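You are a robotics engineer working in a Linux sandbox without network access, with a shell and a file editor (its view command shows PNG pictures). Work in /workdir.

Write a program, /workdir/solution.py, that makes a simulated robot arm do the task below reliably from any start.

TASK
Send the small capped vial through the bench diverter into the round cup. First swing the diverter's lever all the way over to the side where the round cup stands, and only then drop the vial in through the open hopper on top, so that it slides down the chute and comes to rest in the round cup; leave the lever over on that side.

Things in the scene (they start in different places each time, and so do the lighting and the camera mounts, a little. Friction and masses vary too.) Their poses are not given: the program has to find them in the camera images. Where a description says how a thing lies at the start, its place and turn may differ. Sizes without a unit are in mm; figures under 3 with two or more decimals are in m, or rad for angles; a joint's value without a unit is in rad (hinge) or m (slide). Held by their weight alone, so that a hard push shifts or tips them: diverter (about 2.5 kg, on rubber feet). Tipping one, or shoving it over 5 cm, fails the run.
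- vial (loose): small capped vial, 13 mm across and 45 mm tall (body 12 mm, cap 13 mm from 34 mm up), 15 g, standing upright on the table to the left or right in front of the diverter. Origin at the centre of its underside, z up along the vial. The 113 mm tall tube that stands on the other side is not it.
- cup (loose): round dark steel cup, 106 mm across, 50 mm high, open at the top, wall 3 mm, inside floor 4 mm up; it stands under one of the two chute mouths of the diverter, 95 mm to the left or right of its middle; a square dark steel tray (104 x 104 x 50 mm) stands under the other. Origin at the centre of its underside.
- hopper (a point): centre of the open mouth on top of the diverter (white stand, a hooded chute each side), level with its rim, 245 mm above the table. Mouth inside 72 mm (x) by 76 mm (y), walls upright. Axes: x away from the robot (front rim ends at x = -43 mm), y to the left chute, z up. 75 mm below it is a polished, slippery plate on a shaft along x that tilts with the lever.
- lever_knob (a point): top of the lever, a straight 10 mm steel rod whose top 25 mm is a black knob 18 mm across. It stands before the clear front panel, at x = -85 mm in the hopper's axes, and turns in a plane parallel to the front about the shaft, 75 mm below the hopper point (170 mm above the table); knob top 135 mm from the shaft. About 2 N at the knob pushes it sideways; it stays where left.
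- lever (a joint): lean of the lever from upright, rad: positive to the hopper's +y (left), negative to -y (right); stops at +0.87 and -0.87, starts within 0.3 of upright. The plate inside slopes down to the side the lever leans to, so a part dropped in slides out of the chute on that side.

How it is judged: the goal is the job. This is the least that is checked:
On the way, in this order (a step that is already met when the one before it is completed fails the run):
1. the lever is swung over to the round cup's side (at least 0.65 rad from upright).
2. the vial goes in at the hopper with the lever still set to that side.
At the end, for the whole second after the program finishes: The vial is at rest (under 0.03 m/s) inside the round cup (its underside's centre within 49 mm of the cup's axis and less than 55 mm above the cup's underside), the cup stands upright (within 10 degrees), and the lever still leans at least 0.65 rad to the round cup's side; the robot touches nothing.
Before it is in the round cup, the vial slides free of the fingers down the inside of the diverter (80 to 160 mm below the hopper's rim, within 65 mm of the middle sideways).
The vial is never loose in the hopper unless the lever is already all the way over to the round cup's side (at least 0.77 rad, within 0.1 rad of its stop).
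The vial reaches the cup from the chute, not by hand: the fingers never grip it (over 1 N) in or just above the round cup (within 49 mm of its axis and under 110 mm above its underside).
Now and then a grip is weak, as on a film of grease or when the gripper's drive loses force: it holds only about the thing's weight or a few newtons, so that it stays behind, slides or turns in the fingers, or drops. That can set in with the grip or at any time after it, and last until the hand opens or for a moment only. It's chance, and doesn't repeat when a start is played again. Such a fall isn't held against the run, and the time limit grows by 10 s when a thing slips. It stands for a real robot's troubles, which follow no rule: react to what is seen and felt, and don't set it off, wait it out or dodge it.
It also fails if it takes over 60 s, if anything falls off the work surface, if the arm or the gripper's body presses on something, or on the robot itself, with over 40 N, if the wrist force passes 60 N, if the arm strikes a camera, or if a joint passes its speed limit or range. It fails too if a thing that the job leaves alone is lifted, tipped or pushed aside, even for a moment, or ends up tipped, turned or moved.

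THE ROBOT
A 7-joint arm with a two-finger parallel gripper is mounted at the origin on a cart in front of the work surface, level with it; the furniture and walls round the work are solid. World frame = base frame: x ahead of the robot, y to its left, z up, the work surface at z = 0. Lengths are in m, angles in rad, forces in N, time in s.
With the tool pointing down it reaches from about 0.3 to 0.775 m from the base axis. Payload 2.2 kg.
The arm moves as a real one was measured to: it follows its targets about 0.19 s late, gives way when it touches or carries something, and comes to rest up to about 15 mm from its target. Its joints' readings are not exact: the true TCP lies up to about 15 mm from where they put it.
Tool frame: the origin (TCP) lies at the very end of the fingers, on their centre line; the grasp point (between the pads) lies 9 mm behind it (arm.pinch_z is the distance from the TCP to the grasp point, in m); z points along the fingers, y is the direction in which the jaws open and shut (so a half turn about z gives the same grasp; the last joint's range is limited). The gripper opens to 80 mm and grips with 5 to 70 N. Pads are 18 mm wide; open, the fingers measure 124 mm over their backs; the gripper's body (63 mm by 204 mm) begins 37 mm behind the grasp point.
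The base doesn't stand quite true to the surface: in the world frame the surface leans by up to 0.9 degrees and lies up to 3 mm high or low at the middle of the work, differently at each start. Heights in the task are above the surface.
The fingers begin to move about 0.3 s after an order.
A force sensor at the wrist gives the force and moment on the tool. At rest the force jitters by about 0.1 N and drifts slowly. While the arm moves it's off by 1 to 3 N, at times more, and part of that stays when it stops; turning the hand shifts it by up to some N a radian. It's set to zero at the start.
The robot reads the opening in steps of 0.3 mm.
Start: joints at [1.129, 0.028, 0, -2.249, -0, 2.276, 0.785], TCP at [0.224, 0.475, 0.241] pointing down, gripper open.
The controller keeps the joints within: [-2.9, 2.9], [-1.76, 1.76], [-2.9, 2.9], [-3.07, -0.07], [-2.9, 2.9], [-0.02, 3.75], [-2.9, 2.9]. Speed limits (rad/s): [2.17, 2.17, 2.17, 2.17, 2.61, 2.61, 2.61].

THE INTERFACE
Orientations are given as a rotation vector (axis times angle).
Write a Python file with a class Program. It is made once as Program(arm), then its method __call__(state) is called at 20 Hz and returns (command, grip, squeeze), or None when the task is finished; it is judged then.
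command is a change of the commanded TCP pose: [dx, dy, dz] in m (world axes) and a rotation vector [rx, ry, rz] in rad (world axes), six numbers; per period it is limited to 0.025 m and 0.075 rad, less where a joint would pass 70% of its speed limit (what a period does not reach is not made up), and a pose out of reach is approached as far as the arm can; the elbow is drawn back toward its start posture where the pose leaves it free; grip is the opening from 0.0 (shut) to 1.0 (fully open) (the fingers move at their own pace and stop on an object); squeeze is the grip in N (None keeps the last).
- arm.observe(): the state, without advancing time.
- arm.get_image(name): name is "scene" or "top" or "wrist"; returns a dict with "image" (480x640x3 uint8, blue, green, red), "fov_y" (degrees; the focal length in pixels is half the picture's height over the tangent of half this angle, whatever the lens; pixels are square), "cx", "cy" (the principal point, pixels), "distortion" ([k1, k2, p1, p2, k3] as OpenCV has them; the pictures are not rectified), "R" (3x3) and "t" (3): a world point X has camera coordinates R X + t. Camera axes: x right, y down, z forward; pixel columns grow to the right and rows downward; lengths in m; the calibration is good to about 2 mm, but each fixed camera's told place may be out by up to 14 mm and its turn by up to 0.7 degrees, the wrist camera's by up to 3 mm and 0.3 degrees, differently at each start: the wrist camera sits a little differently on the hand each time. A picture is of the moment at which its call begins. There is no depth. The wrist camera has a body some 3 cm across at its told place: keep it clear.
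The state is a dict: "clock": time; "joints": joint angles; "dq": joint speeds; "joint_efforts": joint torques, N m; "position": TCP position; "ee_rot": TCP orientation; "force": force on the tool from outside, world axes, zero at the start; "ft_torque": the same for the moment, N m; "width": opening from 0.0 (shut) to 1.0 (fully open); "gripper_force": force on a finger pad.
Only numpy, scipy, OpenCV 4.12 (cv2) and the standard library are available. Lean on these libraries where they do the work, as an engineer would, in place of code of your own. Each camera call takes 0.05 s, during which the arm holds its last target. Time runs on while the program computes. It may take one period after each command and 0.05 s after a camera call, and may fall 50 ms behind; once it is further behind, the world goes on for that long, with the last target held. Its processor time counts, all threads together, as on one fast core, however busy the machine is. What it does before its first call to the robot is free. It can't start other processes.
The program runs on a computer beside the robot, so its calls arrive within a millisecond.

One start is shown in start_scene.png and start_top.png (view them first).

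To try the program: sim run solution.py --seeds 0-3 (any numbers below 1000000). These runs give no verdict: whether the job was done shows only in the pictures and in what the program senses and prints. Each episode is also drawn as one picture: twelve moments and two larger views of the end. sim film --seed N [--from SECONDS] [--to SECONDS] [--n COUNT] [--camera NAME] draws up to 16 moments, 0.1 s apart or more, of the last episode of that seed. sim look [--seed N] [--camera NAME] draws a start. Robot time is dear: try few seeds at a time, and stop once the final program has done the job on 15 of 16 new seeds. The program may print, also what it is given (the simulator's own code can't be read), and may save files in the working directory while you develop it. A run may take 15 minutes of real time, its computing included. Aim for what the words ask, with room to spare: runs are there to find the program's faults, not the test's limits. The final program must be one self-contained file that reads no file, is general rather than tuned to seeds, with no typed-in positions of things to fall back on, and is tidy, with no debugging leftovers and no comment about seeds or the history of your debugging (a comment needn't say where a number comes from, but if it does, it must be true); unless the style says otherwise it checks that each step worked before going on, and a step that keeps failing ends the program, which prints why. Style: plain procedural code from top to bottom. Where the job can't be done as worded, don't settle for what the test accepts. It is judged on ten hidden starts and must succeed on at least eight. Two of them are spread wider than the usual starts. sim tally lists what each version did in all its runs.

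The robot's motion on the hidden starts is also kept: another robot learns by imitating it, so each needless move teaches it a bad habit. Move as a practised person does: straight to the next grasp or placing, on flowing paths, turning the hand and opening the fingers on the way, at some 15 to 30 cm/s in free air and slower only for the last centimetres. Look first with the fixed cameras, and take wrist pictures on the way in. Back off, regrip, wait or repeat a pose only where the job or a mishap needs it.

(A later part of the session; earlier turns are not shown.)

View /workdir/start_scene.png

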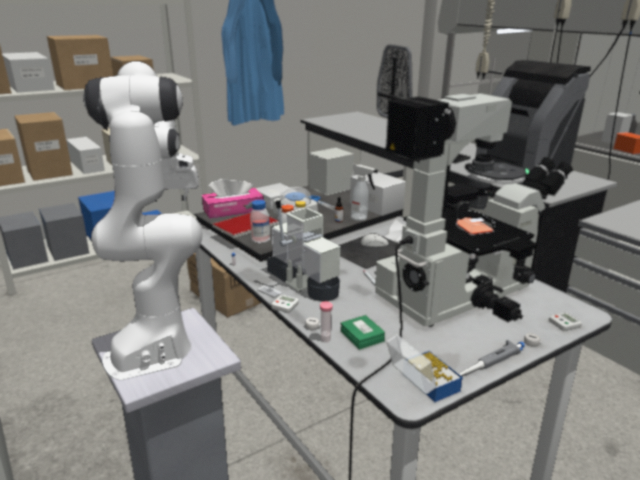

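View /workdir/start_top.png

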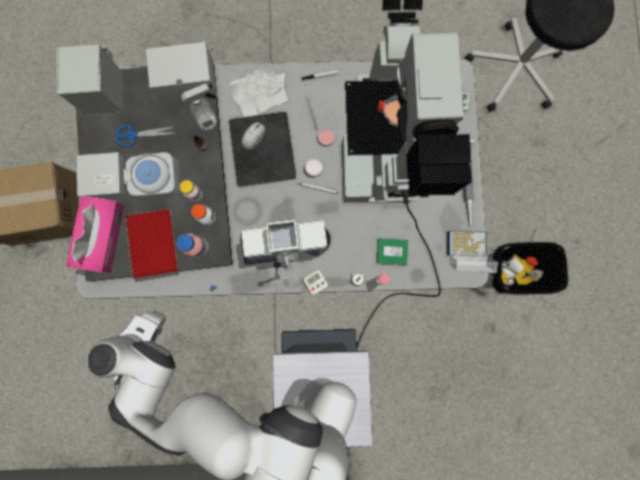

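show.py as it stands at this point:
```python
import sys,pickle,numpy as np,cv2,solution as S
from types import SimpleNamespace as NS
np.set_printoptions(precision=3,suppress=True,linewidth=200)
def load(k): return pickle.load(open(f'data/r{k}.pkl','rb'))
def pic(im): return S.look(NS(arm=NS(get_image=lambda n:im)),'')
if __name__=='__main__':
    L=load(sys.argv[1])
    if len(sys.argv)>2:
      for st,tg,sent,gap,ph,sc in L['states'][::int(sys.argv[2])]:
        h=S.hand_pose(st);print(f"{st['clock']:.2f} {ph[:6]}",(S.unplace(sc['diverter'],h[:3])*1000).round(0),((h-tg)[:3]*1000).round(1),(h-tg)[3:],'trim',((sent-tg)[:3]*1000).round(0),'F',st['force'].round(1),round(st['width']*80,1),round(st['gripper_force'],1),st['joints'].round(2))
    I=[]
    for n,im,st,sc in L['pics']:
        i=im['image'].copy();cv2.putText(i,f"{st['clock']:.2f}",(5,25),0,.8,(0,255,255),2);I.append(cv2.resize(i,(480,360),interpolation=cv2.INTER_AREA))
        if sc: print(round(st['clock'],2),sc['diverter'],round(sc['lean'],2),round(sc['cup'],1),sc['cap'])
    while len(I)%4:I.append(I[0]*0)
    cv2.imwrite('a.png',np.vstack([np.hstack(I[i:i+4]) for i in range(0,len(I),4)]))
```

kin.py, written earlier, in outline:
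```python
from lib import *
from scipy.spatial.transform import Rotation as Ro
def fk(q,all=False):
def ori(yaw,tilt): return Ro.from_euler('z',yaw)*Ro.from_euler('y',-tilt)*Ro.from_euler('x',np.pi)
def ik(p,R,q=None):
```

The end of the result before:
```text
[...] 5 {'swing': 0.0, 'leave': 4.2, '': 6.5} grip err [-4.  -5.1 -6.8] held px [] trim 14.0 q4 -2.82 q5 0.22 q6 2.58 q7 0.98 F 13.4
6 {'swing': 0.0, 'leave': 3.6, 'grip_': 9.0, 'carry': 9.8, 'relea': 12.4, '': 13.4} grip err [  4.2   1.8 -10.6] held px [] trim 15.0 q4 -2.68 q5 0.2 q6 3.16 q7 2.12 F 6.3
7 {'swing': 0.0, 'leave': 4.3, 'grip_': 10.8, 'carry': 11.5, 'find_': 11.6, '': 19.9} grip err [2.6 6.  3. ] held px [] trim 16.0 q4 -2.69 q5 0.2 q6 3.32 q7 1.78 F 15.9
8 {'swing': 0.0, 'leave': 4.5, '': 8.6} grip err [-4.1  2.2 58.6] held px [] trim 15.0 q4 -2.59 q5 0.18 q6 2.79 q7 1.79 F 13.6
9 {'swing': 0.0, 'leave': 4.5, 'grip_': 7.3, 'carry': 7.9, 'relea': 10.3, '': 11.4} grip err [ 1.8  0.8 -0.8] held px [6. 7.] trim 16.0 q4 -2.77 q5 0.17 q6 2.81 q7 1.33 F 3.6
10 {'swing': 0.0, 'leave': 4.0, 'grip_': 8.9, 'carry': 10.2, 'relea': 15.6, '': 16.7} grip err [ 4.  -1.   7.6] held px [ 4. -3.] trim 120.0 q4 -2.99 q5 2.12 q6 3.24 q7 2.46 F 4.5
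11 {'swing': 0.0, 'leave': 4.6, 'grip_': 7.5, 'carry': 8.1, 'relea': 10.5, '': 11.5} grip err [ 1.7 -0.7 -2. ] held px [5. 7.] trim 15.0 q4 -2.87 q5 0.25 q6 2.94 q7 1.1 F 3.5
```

```bash
cd /workdir && python3 - <<'E'
from show import *
from kin import fk
for k in (10,2):
    L=load(k)
    print('log',k)
    for st,tg,sent,gap,ph,sc in L['states'][70:190:2]:
        if k==2 and st['clock']>8: break
        h=S.hand_pose(st);print(f"{st['clock']:.2f} {ph[:5]}",h,'tg',tg,'trim',((sent-tg)[:3]*1000).round(0),(sent-tg)[3:].round(2),st['joints'].round(2))
E
```

```text
log 10
3.90 swing [ 0.4402 -0.0081  0.2621 -0.124   0.2678  0.0006] tg [ 0.4393 -0.0176  0.2526 -0.1232  0.2634  0.    ] trim [-1. -4. -2.] [ 0.01  0.01 -0.01] [ 0.22 -0.38 -0.26 -2.7  -0.17  2.6   1.02]
4.00 swing [ 0.4396 -0.0124  0.2585 -0.1231  0.2664  0.0002] tg [ 0.4392 -0.0188  0.2514 -0.1232  0.2634  0.    ] trim [-1. -4. -2.] [ 0.01  0.01 -0.01] [ 0.21 -0.37 -0.26 -2.71 -0.17  2.61  1.01]
4.10 leave [ 0.4396 -0.0155  0.2563 -0.1219  0.2675 -0.0003] tg [ 0.4391 -0.0135  0.258  -0.1232  0.2634  0.    ] trim [-1. -4. -2.] [ 0.01  0.01 -0.01] [ 0.2  -0.37 -0.26 -2.71 -0.17  2.62  1.  ]
4.26 leave [ 0.4397 -0.0161  0.2565 -0.1192  0.2684 -0.0039] tg [ 0.4363 -0.0097  0.2641 -0.1232  0.2634  0.    ] trim [-1. -4. -4.] [ 0.01  0.01 -0.  ] [ 0.19 -0.36 -0.25 -2.71 -0.17  2.62  0.99]
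4.36 leave [ 0.4398 -0.0138  0.2569 -0.1133  0.2693 -0.007 ] tg [ 0.4271 -0.0043  0.2719 -0.1232  0.2634  0.    ] trim [-1. -5. -4.] [ 0.01  0.01 -0.  ] [ 0.19 -0.37 -0.24 -2.71 -0.17  2.62  0.99]
4.46 leave [ 0.4401 -0.012   0.2584 -0.1087  0.2726 -0.0101] tg [ 0.4136 -0.0017  0.2745 -0.1232  0.2634  0.    ] trim [-2. -5. -3.] [0.   0.01 0.  ] [ 0.18 -0.37 -0.22 -2.71 -0.17  2.62  0.99]
4.56 leave [ 0.4376 -0.0106  0.261  -0.1079  0.2717 -0.0117] tg [ 0.4037 -0.004   0.2727 -0.1238  0.2655  0.    ] trim [-3. -4. -2.] [-0.    0.01  0.  ] [ 0.17 -0.38 -0.21 -2.71 -0.17  2.61  0.99]
4.66 leave [ 0.4301 -0.009   0.2639 -0.1079  0.2671 -0.0111] tg [ 0.394  -0.0154  0.2661 -0.1261  0.2739  0.    ] trim [-4. -3.  0.] [-0.  0.  0.] [ 0.16 -0.41 -0.2  -2.73 -0.17  2.59  0.99]
4.76 leave [ 0.42   -0.0097  0.2658 -0.1113  0.2681 -0.0085] tg [ 0.3856 -0.0355  0.2549 -0.1301  0.2881  0.    ] trim [-6. -1.  2.] [-0.01  0.    0.01] [ 0.15 -0.45 -0.19 -2.76 -0.17  2.58  0.99]
4.86 leave [ 0.4079 -0.0159  0.2641 -0.1261  0.2699 -0.0026] tg [ 0.3793 -0.0594  0.2418 -0.1347  0.3049  0.    ] trim [-8.  1.  3.] [-0.01  0.    0.01] [ 0.13 -0.49 -0.19 -2.79 -0.17  2.58  0.99]
4.96 leave [ 0.3945 -0.03    0.2581 -0.1391  0.2693  0.0007] tg [ 0.3746 -0.0835  0.2283 -0.1394  0.3217  0.    ] trim [-8.  3.  4.] [-0.    0.01  0.01] [ 0.09 -0.52 -0.19 -2.84 -0.18  2.59  0.97]
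5.06 leave [ 0.384  -0.0512  0.2492 -0.1478  0.2854  0.0026] tg [ 0.3711 -0.1068  0.2132 -0.1438  0.3378  0.    ] trim [-8.  5.  5.] [0.   0.01 0.01] [ 0.04 -0.54 -0.21 -2.88 -0.21  2.63  0.94]
5.16 leave [ 0.3754 -0.0743  0.2384 -0.1531  0.3096  0.0054] tg [ 0.3697 -0.1253  0.198  -0.1473  0.3502  0.    ] trim [-7.  7.  5.] [0.01 0.01 0.  ] [-0.01 -0.54 -0.24 -2.92 -0.25  2.7   0.91]
5.26 leave [ 0.3681 -0.0952  0.227  -0.1556  0.3368  0.0084] tg [ 0.3699 -0.1329  0.1896 -0.1486  0.3551  0.    ] trim [-6.  8.  4.] [0.01 0.   0.  ] [-0.06 -0.52 -0.26 -2.96 -0.29  2.78  0.88]
5.36 leave [ 0.3629 -0.1115  0.2146 -0.1569  0.3553  0.01  ] tg [ 0.3702 -0.135   0.1869 -0.149   0.3563  0.    ] trim [-4.  7.  2.] [ 0.01  0.   -0.  ] [-0.11 -0.49 -0.28 -2.98 -0.32  2.85  0.86]
5.46 leave [ 0.3609 -0.1206  0.2033 -0.1564  0.3578  0.008 ] tg [ 0.3692 -0.135   0.184  -0.1493  0.3575  0.    ] trim [-3.  5.  0.] [ 0.01 -0.   -0.  ] [-0.14 -0.44 -0.28 -2.99 -0.35  2.91  0.85]
5.61 leave [ 0.3615 -0.1243  0.1912 -0.1517  0.3505  0.0045] tg [ 0.368  -0.1341  0.182  -0.1495  0.3581  0.    ] trim [-1.  1. -1.] [ 0.01  0.   -0.  ] [-0.15 -0.38 -0.28 -2.98 -0.36  2.95  0.85]
5.71 leave [ 0.3629 -0.1254  0.1868 -0.1471  0.3495  0.0029] tg [ 0.3679 -0.1343  0.1792 -0.1497  0.3589  0.    ] trim [ 1. -1. -1.] [ 0.01  0.01 -0.  ] [-0.15 -0.36 -0.28 -2.98 -0.36  2.97  0.85]
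5.86 leave [ 0.3644 -0.129   0.1824 -0.1452  0.3524  0.0016] tg [ 0.368  -0.1343  0.1774 -0.1498  0.3593  0.    ] trim [ 2. -2. -1.] [ 0.01  0.01 -0.  ] [-0.16 -0.33 -0.28 -2.97 -0.37  2.99  0.85]
5.96 leave [ 0.3652 -0.1314  0.1803 -0.1456  0.3546  0.0011] tg [ 0.3685 -0.1348  0.1748 -0.1499  0.3597  0.    ] trim [ 2. -3. -1.] [ 0.01  0.01 -0.  ] [-0.17 -0.32 -0.28 -2.97 -0.38  3.01  0.85]
6.11 leave [ 0.3663 -0.134   0.1774 -0.1462  0.3557  0.0006] tg [ 0.3689 -0.1351  0.1732 -0.15    0.3599  0.    ] trim [ 3. -2. -1.] [ 0.01  0.01 -0.  ] [-0.17 -0.3  -0.28 -2.96 -0.38  3.02  0.85]
6.21 leave [ 0.367  -0.135   0.1757 -0.1455  0.3567  0.0005] tg [ 0.3697 -0.1354  0.1706 -0.15    0.36    0.    ] trim [ 3. -2. -1.] [ 0.01  0.01 -0.  ] [-0.17 -0.29 -0.28 -2.96 -0.39  3.03  0.85]
6.36 leave [ 0.368  -0.1357  0.1733 -0.1438  0.3575  0.0002] tg [ 0.3703 -0.1354  0.1687 -0.15    0.36    0.    ] trim [ 3. -2. -1.] [ 0.01  0.01 -0.  ] [-0.18 -0.28 -0.28 -2.96 -0.39  3.04  0.85]
6.46 leave [ 0.3687 -0.136   0.1718 -0.1423  0.3585  0.0001] tg [ 0.3713 -0.1357  0.1657 -0.15    0.36    0.    ] trim [ 3. -2. -1.] [ 0.    0.01 -0.  ] [-0.18 -0.27 -0.28 -2.96 -0.39  3.05  0.85]
6.61 leave [ 0.3696 -0.1363  0.1692 -0.1405  0.3591 -0.0002] tg [ 0.3721 -0.1359  0.1636 -0.15    0.36    0.    ] trim [ 3. -2. -1.] [ 0.    0.01 -0.  ] [-0.18 -0.25 -0.27 -2.96 -0.39  3.06  0.85]
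6.71 leave [ 0.3703 -0.1365  0.1674 -0.1393  0.36   -0.0003] tg [ 0.3733 -0.1362  0.1602 -0.15    0.36    0.    ] trim [ 3. -2. -1.] [-0.    0.01 -0.  ] [-0.19 -0.24 -0.27 -2.95 -0.39  3.07  0.85]
6.86 leave [ 0.3713 -0.1369  0.1644 -0.1395  0.3601 -0.0006] tg [ 0.3741 -0.1364  0.1578 -0.15    0.36    0.    ] trim [ 3. -1. -1.] [-0.    0.01 -0.  ] [-0.19 -0.23 -0.27 -2.95 -0.39  3.09  0.85]
6.96 leave [ 0.3722 -0.137   0.1624 -0.1409  0.3608 -0.0009] tg [ 0.3755 -0.1368  0.154  -0.15    0.36    0.    ] trim [ 4. -1. -1.] [-0.01  0.01 -0.  ] [-0.2  -0.21 -0.26 -2.95 -0.39  3.1   0.85]
7.11 leave [ 0.3735 -0.137   0.1588 -0.1436  0.3605 -0.0015] tg [ 0.3764 -0.137   0.1514 -0.15    0.36    0.    ] trim [ 4. -1. -1.] [-0.01  0.01 -0.  ] [-0.2  -0.19 -0.25 -2.94 -0.4   3.11  0.86]
7.21 leave [ 0.3745 -0.1371  0.1565 -0.1451  0.361  -0.0018] tg [ 0.3779 -0.1375  0.1472 -0.15    0.36    0.    ] trim [ 4. -1. -1.] [-0.01  0.01 -0.  ] [-0.21 -0.18 -0.25 -2.94 -0.4   3.12  0.87]
7.36 leave [ 0.3759 -0.1374  0.1525 -0.1471  0.3605 -0.0023] tg [ 0.3789 -0.1377  0.1443 -0.15    0.36    0.    ] trim [ 4. -1. -1.] [-0.01  0.01 -0.  ] [-0.22 -0.16 -0.24 -2.94 -0.41  3.14  0.88]
7.46 leave [ 0.377  -0.1376  0.1499 -0.1479  0.361  -0.0027] tg [ 0.3805 -0.1382  0.1398 -0.15    0.36    0.    ] trim [ 4. -1. -1.] [-0.01  0.01 -0.  ] [-0.23 -0.15 -0.23 -2.93 -0.41  3.15  0.88]
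7.61 leave [ 0.3785 -0.138   0.1455 -0.149   0.3606 -0.0033] tg [ 0.3818 -0.1385  0.1361 -0.15    0.36    0.    ] trim [ 4. -1. -2.] [-0.01  0.01 -0.  ] [-0.24 -0.12 -0.22 -2.93 -0.42  3.17  0.9 ]
7.71 leave [ 0.3797 -0.1381  0.1427 -0.1489  0.361  -0.0041] tg [ 0.3851 -0.1396  0.1267 -0.15    0.36    0.    ] trim [ 4. -1. -2.] [-0.01  0.01  0.  ] [-0.26 -0.11 -0.2  -2.92 -0.44  3.18  0.91]
7.86 leave [ 0.3817 -0.1378  0.1378 -0.1478  0.3614 -0.007 ] tg [ 0.3901 -0.1413  0.1125 -0.15    0.36    0.    ] trim [ 4. -1. -2.] [-0.01  0.01  0.  ] [-0.33 -0.08 -0.13 -2.91 -0.49  3.2   0.95]
7.96 leave [ 0.3835 -0.1371  0.135  -0.1438  0.3612 -0.0115] tg [ 0.3996 -0.1448  0.0854 -0.15    0.36    0.    ] trim [ 4. -1. -3.] [-0.01  0.01  0.  ] [-0.4  -0.06 -0.08 -2.89 -0.58  3.2   1.03]
8.11 leave [ 0.3873 -0.1378  0.1324 -0.1483  0.3654 -0.0176] tg [ 0.4044 -0.1465  0.0712 -0.15    0.36    0.    ] trim [ 4. -2. -7.] [-0.01  0.01  0.01] [-0.5  -0.03 -0.02 -2.86 -0.79  3.21  1.21]
8.21 leave [ 0.3904 -0.1377  0.1308 -0.1491  0.3711 -0.017 ] tg [ 0.4083 -0.148   0.0599 -0.15    0.36    0.    ] trim [  5.  -3. -15.] [-0.01  0.    0.01] [-0.51 -0.01 -0.04 -2.83 -0.93  3.21  1.33]
8.36 leave [ 0.3951 -0.1365  0.1271 -0.1533  0.3818 -0.0115] tg [ 0.4122 -0.15    0.0469 -0.15    0.36    0.    ] trim [  7.  -6. -28.] [-0.01 -0.    0.02] [-0.47  0.03 -0.1  -2.77 -1.18  3.23  1.56]
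8.46 leave [ 0.3979 -0.1363  0.123  -0.1558  0.3827 -0.0104] tg [ 0.4142 -0.1509  0.0403 -0.15    0.36    0.    ] trim [  9.  -9. -43.] [-0.01 -0.01  0.02] [-0.43  0.06 -0.14 -2.73 -1.31  3.23  1.69]
8.61 leave [ 0.4014 -0.1335  0.1162 -0.1547  0.3841 -0.0128] tg [ 0.4161 -0.1523  0.0325 -0.15    0.36    0.    ] trim [ 12. -13. -59.] [-0.01 -0.01  0.02] [-0.42  0.1  -0.15 -2.67 -1.54  3.24  1.93]
8.71 leave [ 0.4036 -0.1334  0.1114 -0.1544  0.3839 -0.0145] tg [ 0.4168 -0.1529  0.0296 -0.15    0.36    0.    ] trim [ 14. -17. -75.] [-0.01 -0.02  0.02] [-0.42  0.13 -0.15 -2.63 -1.66  3.24  2.06]
8.86 grip_ [ 0.4053 -0.1303  0.1    -0.1432  0.3795 -0.0108] tg [ 0.4166 -0.1532  0.0295 -0.15    0.36    0.    ] trim [ 17. -22. -91.] [-0.01 -0.02  0.03] [-0.5   0.18 -0.04 -2.56 -1.89  3.23  2.29]
8.96 grip_ [ 0.4074 -0.133   0.0897 -0.1443  0.3747 -0.0082] tg [ 0.4166 -0.1532  0.0295 -0.15    0.36    0.    ] trim [  19.  -27. -104.] [-0.01 -0.03  0.03] [-0.58  0.22  0.04 -2.52 -2.    3.22  2.39]
9.06 grip_ [ 0.4098 -0.1388  0.0771 -0.1459  0.3712 -0.0109] tg [ 0.4166 -0.1532  0.0295 -0.15    0.36    0.    ] trim [  20.  -29. -114.] [-0.01 -0.03  0.03] [-0.67  0.27  0.13 -2.49 -2.06  3.18  2.44]
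9.16 grip_ [ 0.4116 -0.1447  0.0636 -0.1482  0.3655 -0.0091] tg [ 0.4166 -0.1532  0.0295 -0.15    0.36    0.    ] trim [  21.  -30. -120.] [-0.01 -0.03  0.03] [-0.76  0.32  0.21 -2.46 -2.1   3.15  2.46]
9.26 grip_ [ 0.413  -0.1489  0.0514 -0.154   0.3585 -0.002 ] tg [ 0.4166 -0.1532  0.0295 -0.15    0.36    0.    ] trim [  22.  -31. -120.] [-0.01 -0.03  0.03] [-0.83  0.37  0.27 -2.44 -2.12  3.13  2.46]
9.36 grip_ [ 0.4144 -0.1508  0.0423 -0.1641  0.3534  0.0066] tg [ 0.4166 -0.1532  0.0295 -0.15    0.36    0.    ] trim [  22.  -31. -120.] [-0.01 -0.03  0.03] [-0.88  0.41  0.32 -2.42 -2.12  3.11  2.46]
9.46 grip_ [ 0.4161 -0.1512  0.0374 -0.1652  0.3518  0.0141] tg [ 0.4166 -0.1532  0.0295 -0.15    0.36    0.    ] trim [  22.  -32. -120.] [-0.   -0.03  0.03] [-0.92  0.44  0.35 -2.42 -2.12  3.09  2.44]
9.56 grip_ [ 0.4177 -0.1515  0.0359 -0.1599  0.3546  0.0171] tg [ 0.4166 -0.1532  0.0295 -0.15    0.36    0.    ] trim [  22.  -32. -120.] [-0.   -0.02  0.02] [-0.96  0.45  0.38 -2.41 -2.12  3.08  2.43]
9.66 grip_ [ 0.4192 -0.1522  0.0363 -0.1531  0.3601  0.0163] tg [ 0.4166 -0.1532  0.0295 -0.15    0.36    0.    ] trim [  21.  -32. -120.] [-0.   -0.03  0.02] [-0.98  0.45  0.41 -2.41 -2.12  3.07  2.42]
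9.76 grip_ [ 0.4209 -0.1532  0.0372 -0.1473  0.3662  0.0145] tg [ 0.4166 -0.1532  0.0295 -0.15    0.36    0.    ] trim [  20.  -32. -120.] [-0.   -0.03  0.02] [-1.    0.46  0.43 -2.41 -2.12  3.06  2.4 ]
9.86 grip_ [ 0.4223 -0.1543  0.038  -0.1449  0.3702  0.0126] tg [ 0.4166 -0.1532  0.0295 -0.15    0.36    0.    ] trim [  19.  -32. -120.] [-0.   -0.03  0.01] [-1.02  0.46  0.45 -2.41 -2.12  3.05  2.39]
9.96 grip_ [ 0.4225 -0.1547  0.0382 -0.1445  0.3707  0.0108] tg [ 0.4166 -0.1532  0.0295 -0.15    0.36    0.    ] trim [  17.  -32. -120.] [-0.   -0.03  0.01] [-1.04  0.46  0.46 -2.42 -2.11  3.04  2.37]
10.06 grip_ [ 0.4216 -0.1545  0.038  -0.1449  0.3688  0.0091] tg [ 0.4166 -0.1532  0.0295 -0.15    0.36    0.    ] trim [  16.  -31. -120.] [-0.01 -0.03  0.01] [-1.05  0.46  0.48 -2.42 -2.1   3.04  2.36]
10.16 carry [ 0.4203 -0.1541  0.0378 -0.1456  0.3665  0.0074] tg [ 0.4163 -0.1532  0.0302 -0.15    0.36    0.    ] trim [  16.  -31. -120.] [-0.01 -0.03  0.01] [-1.07  0.46  0.49 -2.43 -2.09  3.03  2.35]
10.26 carry [ 0.4193 -0.1538  0.0378 -0.1463  0.3649  0.0058] tg [ 0.4158 -0.153   0.0315 -0.15    0.36    0.    ] trim [  15.  -31. -120.] [-0.01 -0.04  0.01] [-1.08  0.46  0.5  -2.43 -2.08  3.03  2.33]
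10.36 carry [ 0.4184 -0.1533  0.0378 -0.1471  0.3629  0.0051] tg [ 0.4146 -0.1525  0.0348 -0.15    0.36    0.    ] trim [  15.  -31. -120.] [-0.01 -0.04  0.01] [-1.09  0.46  0.51 -2.44 -2.07  3.02  2.32]
10.46 carry [ 0.4175 -0.1526  0.038  -0.1478  0.3603  0.0062] tg [ 0.4129 -0.1519  0.0392 -0.15    0.36    0.    ] trim [  15.  -31. -120.] [-0.01 -0.04  0.01] [-1.1   0.46  0.52 -2.44 -2.06  3.02  2.31]
10.56 carry [ 0.4168 -0.1517  0.0384 -0.1485  0.3571  0.0085] tg [ 0.4111 -0.1512  0.0441 -0.15    0.36    0.    ] trim [  14.  -32. -120.] [-0.01 -0.03  0.  ] [-1.11  0.46  0.52 -2.45 -2.05  3.02  2.3 ]
log 2
3.77 leave [ 0.4735 -0.0129  0.2644 -0.0345  0.3189 -0.0058] tg [ 0.4695 -0.0119  0.2658 -0.0345  0.3185  0.    ] trim [ 2. -3. -1.] [ 0.01  0.02 -0.  ] [ 0.24 -0.29 -0.28 -2.64 -0.17  2.67  0.92]
3.88 leave [ 0.4736 -0.0137  0.2645 -0.0326  0.3199 -0.0074] tg [ 0.4625 -0.0072  0.2737 -0.0345  0.3185  0.    ] trim [ 2. -3. -1.] [0.01 0.02 0.  ] [ 0.23 -0.29 -0.27 -2.64 -0.17  2.67  0.92]
3.98 leave [ 0.4737 -0.0132  0.265  -0.0309  0.3208 -0.01  ] tg [ 0.447  -0.0038  0.2794 -0.0345  0.3185  0.    ] trim [ 1. -3. -1.] [0.01 0.01 0.  ] [ 0.22 -0.29 -0.26 -2.64 -0.17  2.67  0.92]
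4.08 leave [ 0.4728 -0.0116  0.2671 -0.028   0.3252 -0.0118] tg [ 0.4306 -0.0033  0.2804 -0.0344  0.3185  0.    ] trim [-0. -3. -1.] [0.   0.01 0.01] [ 0.21 -0.3  -0.25 -2.64 -0.17  2.67  0.92]
4.17 leave [ 0.4663 -0.0093  0.2699 -0.0238  0.3288 -0.0113] tg [ 0.4197 -0.0069  0.2765 -0.0334  0.3179  0.    ] trim [-2. -2. -0.] [0.   0.01 0.01] [ 0.2  -0.32 -0.23 -2.66 -0.17  2.67  0.92]
4.28 leave [ 0.4536 -0.008   0.272  -0.0222  0.3275 -0.0085] tg [ 0.4115 -0.0167  0.2658 -0.0306  0.3164  0.    ] trim [-4. -2.  1.] [-0.    0.01  0.01] [ 0.18 -0.37 -0.22 -2.69 -0.17  2.66  0.92]
4.38 leave [ 0.4393 -0.0096  0.2723 -0.0274  0.3279 -0.0033] tg [ 0.4062 -0.0424  0.2376 -0.0232  0.3125  0.    ] trim [-5.  1.  4.] [-0.    0.01  0.01] [ 0.17 -0.42 -0.21 -2.74 -0.17  2.65  0.92]
4.53 leave [ 0.4182 -0.0199  0.2635 -0.0359  0.3159  0.0051] tg [ 0.4064 -0.0608  0.2166 -0.0178  0.3096  0.    ] trim [-6.  1.  4.] [0.   0.01 0.01] [ 0.13 -0.47 -0.21 -2.8  -0.17  2.65  0.9 ]
4.62 leave [ 0.4092 -0.033   0.2517 -0.0338  0.315   0.0081] tg [ 0.4082 -0.0787  0.1955 -0.0125  0.3067  0.    ] trim [-7.  2.  4.] [0.   0.01 0.01] [ 0.1  -0.47 -0.22 -2.83 -0.19  2.68  0.87]
4.72 leave [ 0.4028 -0.0511  0.2347 -0.0307  0.3201  0.0127] tg [ 0.4112 -0.0954  0.1738 -0.0077  0.3041  0.    ] trim [-6.  3.  4.] [0.   0.01 0.  ] [ 0.07 -0.44 -0.24 -2.87 -0.21  2.75  0.83]
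4.83 leave [ 0.3996 -0.0686  0.2158 -0.0268  0.3233  0.0165] tg [ 0.4195 -0.116   0.1407 -0.0019  0.301   0.    ] trim [-5.  5.  6.] [0. 0. 0.] [ 0.04 -0.39 -0.27 -2.89 -0.22  2.83  0.79]
4.97 leave [ 0.4    -0.0895  0.1865 -0.0193  0.3191  0.0179] tg [ 0.4285 -0.1234  0.1199 -0.0001  0.3     0.    ] trim [-3.  3.  1.] [ 0.01  0.   -0.  ] [ 0.03 -0.28 -0.31 -2.89 -0.23  2.93  0.74]
5.08 leave [ 0.4026 -0.1002  0.1679 -0.0132  0.3161  0.0209] tg [ 0.4434 -0.1251  0.0938  0.      0.3     0.    ] trim [-1.  2. -0.] [ 0.01 -0.   -0.01] [ 0.04 -0.2  -0.34 -2.88 -0.19  3.    0.68]
5.22 leave [ 0.411  -0.1122  0.1428 -0.0058  0.3028  0.0207] tg [ 0.4505 -0.1255  0.0789  0.      0.3     0.    ] trim [ 2. -0. -4.] [ 0.01 -0.   -0.01] [ 0.08 -0.07 -0.37 -2.84 -0.01  3.07  0.52]
5.33 leave [ 0.4186 -0.1156  0.132  -0.004   0.2988  0.0149] tg [ 0.4568 -0.1263  0.0606  0.      0.3     0.    ] trim [ 5. -2. -9.] [ 0.01 -0.   -0.01] [ 0.09 -0.01 -0.34 -2.81  0.12  3.1   0.42]
5.47 leave [ 0.4323 -0.1148  0.118   0.0077  0.3042  0.0076] tg [ 0.4595 -0.1265  0.0511  0.      0.3     0.    ] trim [  9.  -5. -16.] [ 0.01 -0.   -0.02] [ 0.03  0.07 -0.22 -2.76  0.33  3.13  0.27]
5.58 leave [ 0.4389 -0.1146  0.1064  0.013   0.3063  0.0013] tg [ 0.4626 -0.1272  0.0402  0.      0.3     0.    ] trim [ 11.  -7. -23.] [ 0.01 -0.   -0.02] [-0.04  0.13 -0.13 -2.73  0.4   3.17  0.21]
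5.72 leave [ 0.4452 -0.1187  0.0844  0.0136  0.3007 -0.0052] tg [ 0.4642 -0.1278  0.0346  0.      0.3     0.    ] trim [ 14.  -8. -29.] [ 0.   -0.   -0.01] [-0.15  0.22 -0.01 -2.69  0.43  3.21  0.17]
5.83 leave [ 0.4484 -0.1228  0.0704  0.0075  0.2959 -0.0066] tg [ 0.4656 -0.1281  0.0295  0.      0.3     0.    ] trim [ 17.  -9. -30.] [ 0.   -0.   -0.01] [-0.2   0.27  0.03 -2.66  0.43  3.24  0.17]
5.97 grip_ [ 0.4537 -0.1276  0.0523 -0.0048  0.2902 -0.0063] tg [ 0.4656 -0.1281  0.0295  0.      0.3     0.    ] trim [ 18.  -9. -30.] [ 0.   -0.   -0.01] [-0.25  0.34  0.07 -2.63  0.43  3.27  0.17]
6.08 grip_ [ 0.4571 -0.129   0.0447 -0.0057  0.2881 -0.0056] tg [ 0.4656 -0.1281  0.0295  0.      0.3     0.    ] trim [ 20.  -8. -30.] [ 0.    0.   -0.01] [-0.26  0.37  0.08 -2.61  0.42  3.28  0.17]
6.17 grip_ [ 0.4604 -0.1294  0.0412  0.0001  0.2886 -0.0046] tg [ 0.4656 -0.1281  0.0295  0.      0.3     0.    ] trim [ 21.  -8. -30.] [ 0.    0.   -0.01] [-0.27  0.39  0.08 -2.6   0.42  3.28  0.17]
6.28 grip_ [ 0.463  -0.1295  0.0404  0.0076  0.2909 -0.0036] tg [ 0.4656 -0.1281  0.0295  0.      0.3     0.    ] trim [ 21.  -8. -30.] [ 0.    0.   -0.01] [-0.27  0.4   0.08 -2.59  0.41  3.29  0.17]
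6.38 grip_ [ 0.4646 -0.1294  0.0408  0.0111  0.2935 -0.0027] tg [ 0.4656 -0.1281  0.0295  0.      0.3     0.    ] trim [ 21.  -8. -30.] [-0.    0.01 -0.01] [-0.27  0.4   0.08 -2.59  0.39  3.29  0.17]
6.47 grip_ [ 0.4655 -0.1293  0.0412  0.0113  0.2956 -0.0021] tg [ 0.4656 -0.1281  0.0295  0.      0.3     0.    ] trim [ 21.  -8. -30.] [-0.    0.01 -0.01] [-0.28  0.4   0.08 -2.59  0.38  3.29  0.18]
6.58 grip_ [ 0.4661 -0.1292  0.0415  0.01    0.2969 -0.0015] tg [ 0.4656 -0.1281  0.0295  0.      0.3     0.    ] trim [ 21.  -7. -30.] [-0.    0.01 -0.01] [-0.28  0.4   0.08 -2.59  0.37  3.29  0.19]
6.67 grip_ [ 0.4666 -0.129   0.0416  0.0083  0.2979 -0.0008] tg [ 0.4656 -0.1281  0.0295  0.      0.3     0.    ] trim [ 21.  -7. -30.] [-0.    0.01 -0.01] [-0.28  0.4   0.08 -2.59  0.36  3.29  0.21]
6.78 grip_ [ 0.4671 -0.1287  0.0418  0.0068  0.2988 -0.0002] tg [ 0.4656 -0.1281  0.0295  0.      0.3     0.    ] trim [ 20.  -7. -30.] [-0.01  0.01 -0.01] [-0.28  0.4   0.08 -2.59  0.35  3.29  0.22]
6.88 grip_ [ 0.4676 -0.1283  0.0418  0.0054  0.2995  0.0004] tg [ 0.4656 -0.1281  0.0295  0.      0.3     0.    ] trim [ 20.  -7. -30.] [-0.01  0.01 -0.01] [-0.28  0.4   0.08 -2.59  0.34  3.29  0.23]
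6.97 grip_ [ 0.468  -0.128   0.0417  0.0043  0.3     0.001 ] tg [ 0.4656 -0.1281  0.0295  0.      0.3     0.    ] trim [ 20.  -7. -30.] [-0.01  0.01 -0.01] [-0.29  0.4   0.08 -2.59  0.33  3.29  0.24]
7.08 grip_ [ 0.4683 -0.1276  0.0416  0.0033  0.3005  0.0016] tg [ 0.4656 -0.1281  0.0295  0.      0.3     0.    ] trim [ 19.  -7. -30.] [-0.01  0.01 -0.01] [-0.29  0.4   0.08 -2.59  0.32  3.29  0.25]
7.17 grip_ [ 0.4686 -0.1273  0.0415  0.0026  0.3008  0.0022] tg [ 0.4656 -0.1281  0.0295  0.      0.3     0.    ] trim [ 19.  -7. -30.] [-0.01  0.01 -0.01] [-0.29  0.4   0.08 -2.59  0.31  3.29  0.25]
7.28 grip_ [ 0.4689 -0.1271  0.0414  0.002   0.301   0.0026] tg [ 0.4656 -0.1281  0.0295  0.      0.3     0.    ] trim [ 18.  -8. -30.] [-0.01  0.01 -0.01] [-0.29  0.4   0.08 -2.59  0.3   3.29  0.26]
7.38 carry [ 0.4688 -0.1272  0.0413  0.0014  0.3009  0.0026] tg [ 0.4651 -0.128   0.0309  0.      0.3     0.    ] trim [ 17.  -8. -30.] [-0.01  0.01 -0.01] [-0.29  0.4   0.08 -2.59  0.29  3.29  0.27]
7.47 carry [ 0.4685 -0.1276  0.0412  0.0008  0.3013  0.0022] tg [ 0.4625 -0.1273  0.038   0.      0.3     0.    ] trim [ 17.  -8. -30.] [-0.01  0.01 -0.01] [-0.29  0.4   0.08 -2.59  0.28  3.29  0.28]
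7.58 carry [ 0.4683 -0.128   0.0412  0.0002  0.3019  0.0018] tg [ 0.4572 -0.1258  0.053   0.      0.3     0.    ] trim [ 16.  -8. -30.] [-0.01  0.01 -0.01] [-0.29  0.4   0.08 -2.59  0.27  3.3   0.29]
7.67 carry [ 0.4672 -0.1289  0.0422 -0.0009  0.3023  0.0011] tg [ 0.4496 -0.1237  0.0742  0.      0.3     0.    ] trim [ 16.  -8. -30.] [-0.01  0.01 -0.01] [-0.29  0.4   0.07 -2.59  0.27  3.3   0.29]
7.78 carry [ 0.4648 -0.1309  0.0484 -0.0025  0.3092 -0.0021] tg [ 0.441  -0.1213  0.0982  0.      0.3     0.    ] trim [ 15.  -7. -30.] [-0.01  0.   -0.01] [-0.28  0.38  0.06 -2.61  0.26  3.3   0.29]
7.88 carry [ 0.4605 -0.1329  0.0618 -0.0024  0.3146 -0.0074] tg [ 0.4318 -0.1188  0.1238  0.      0.3     0.    ] trim [ 14.  -5. -30.] [-0.01  0.   -0.01] [-0.26  0.33  0.03 -2.63  0.26  3.28  0.3 ]
7.97 carry [ 0.4553 -0.1342  0.0821  0.0023  0.3135 -0.0141] tg [ 0.4225 -0.1162  0.15   -0.      0.3     0.    ] trim [ 13.  -3. -30.] [-0.01 -0.   -0.01] [-0.18  0.25 -0.05 -2.66  0.22  3.23  0.33]
```

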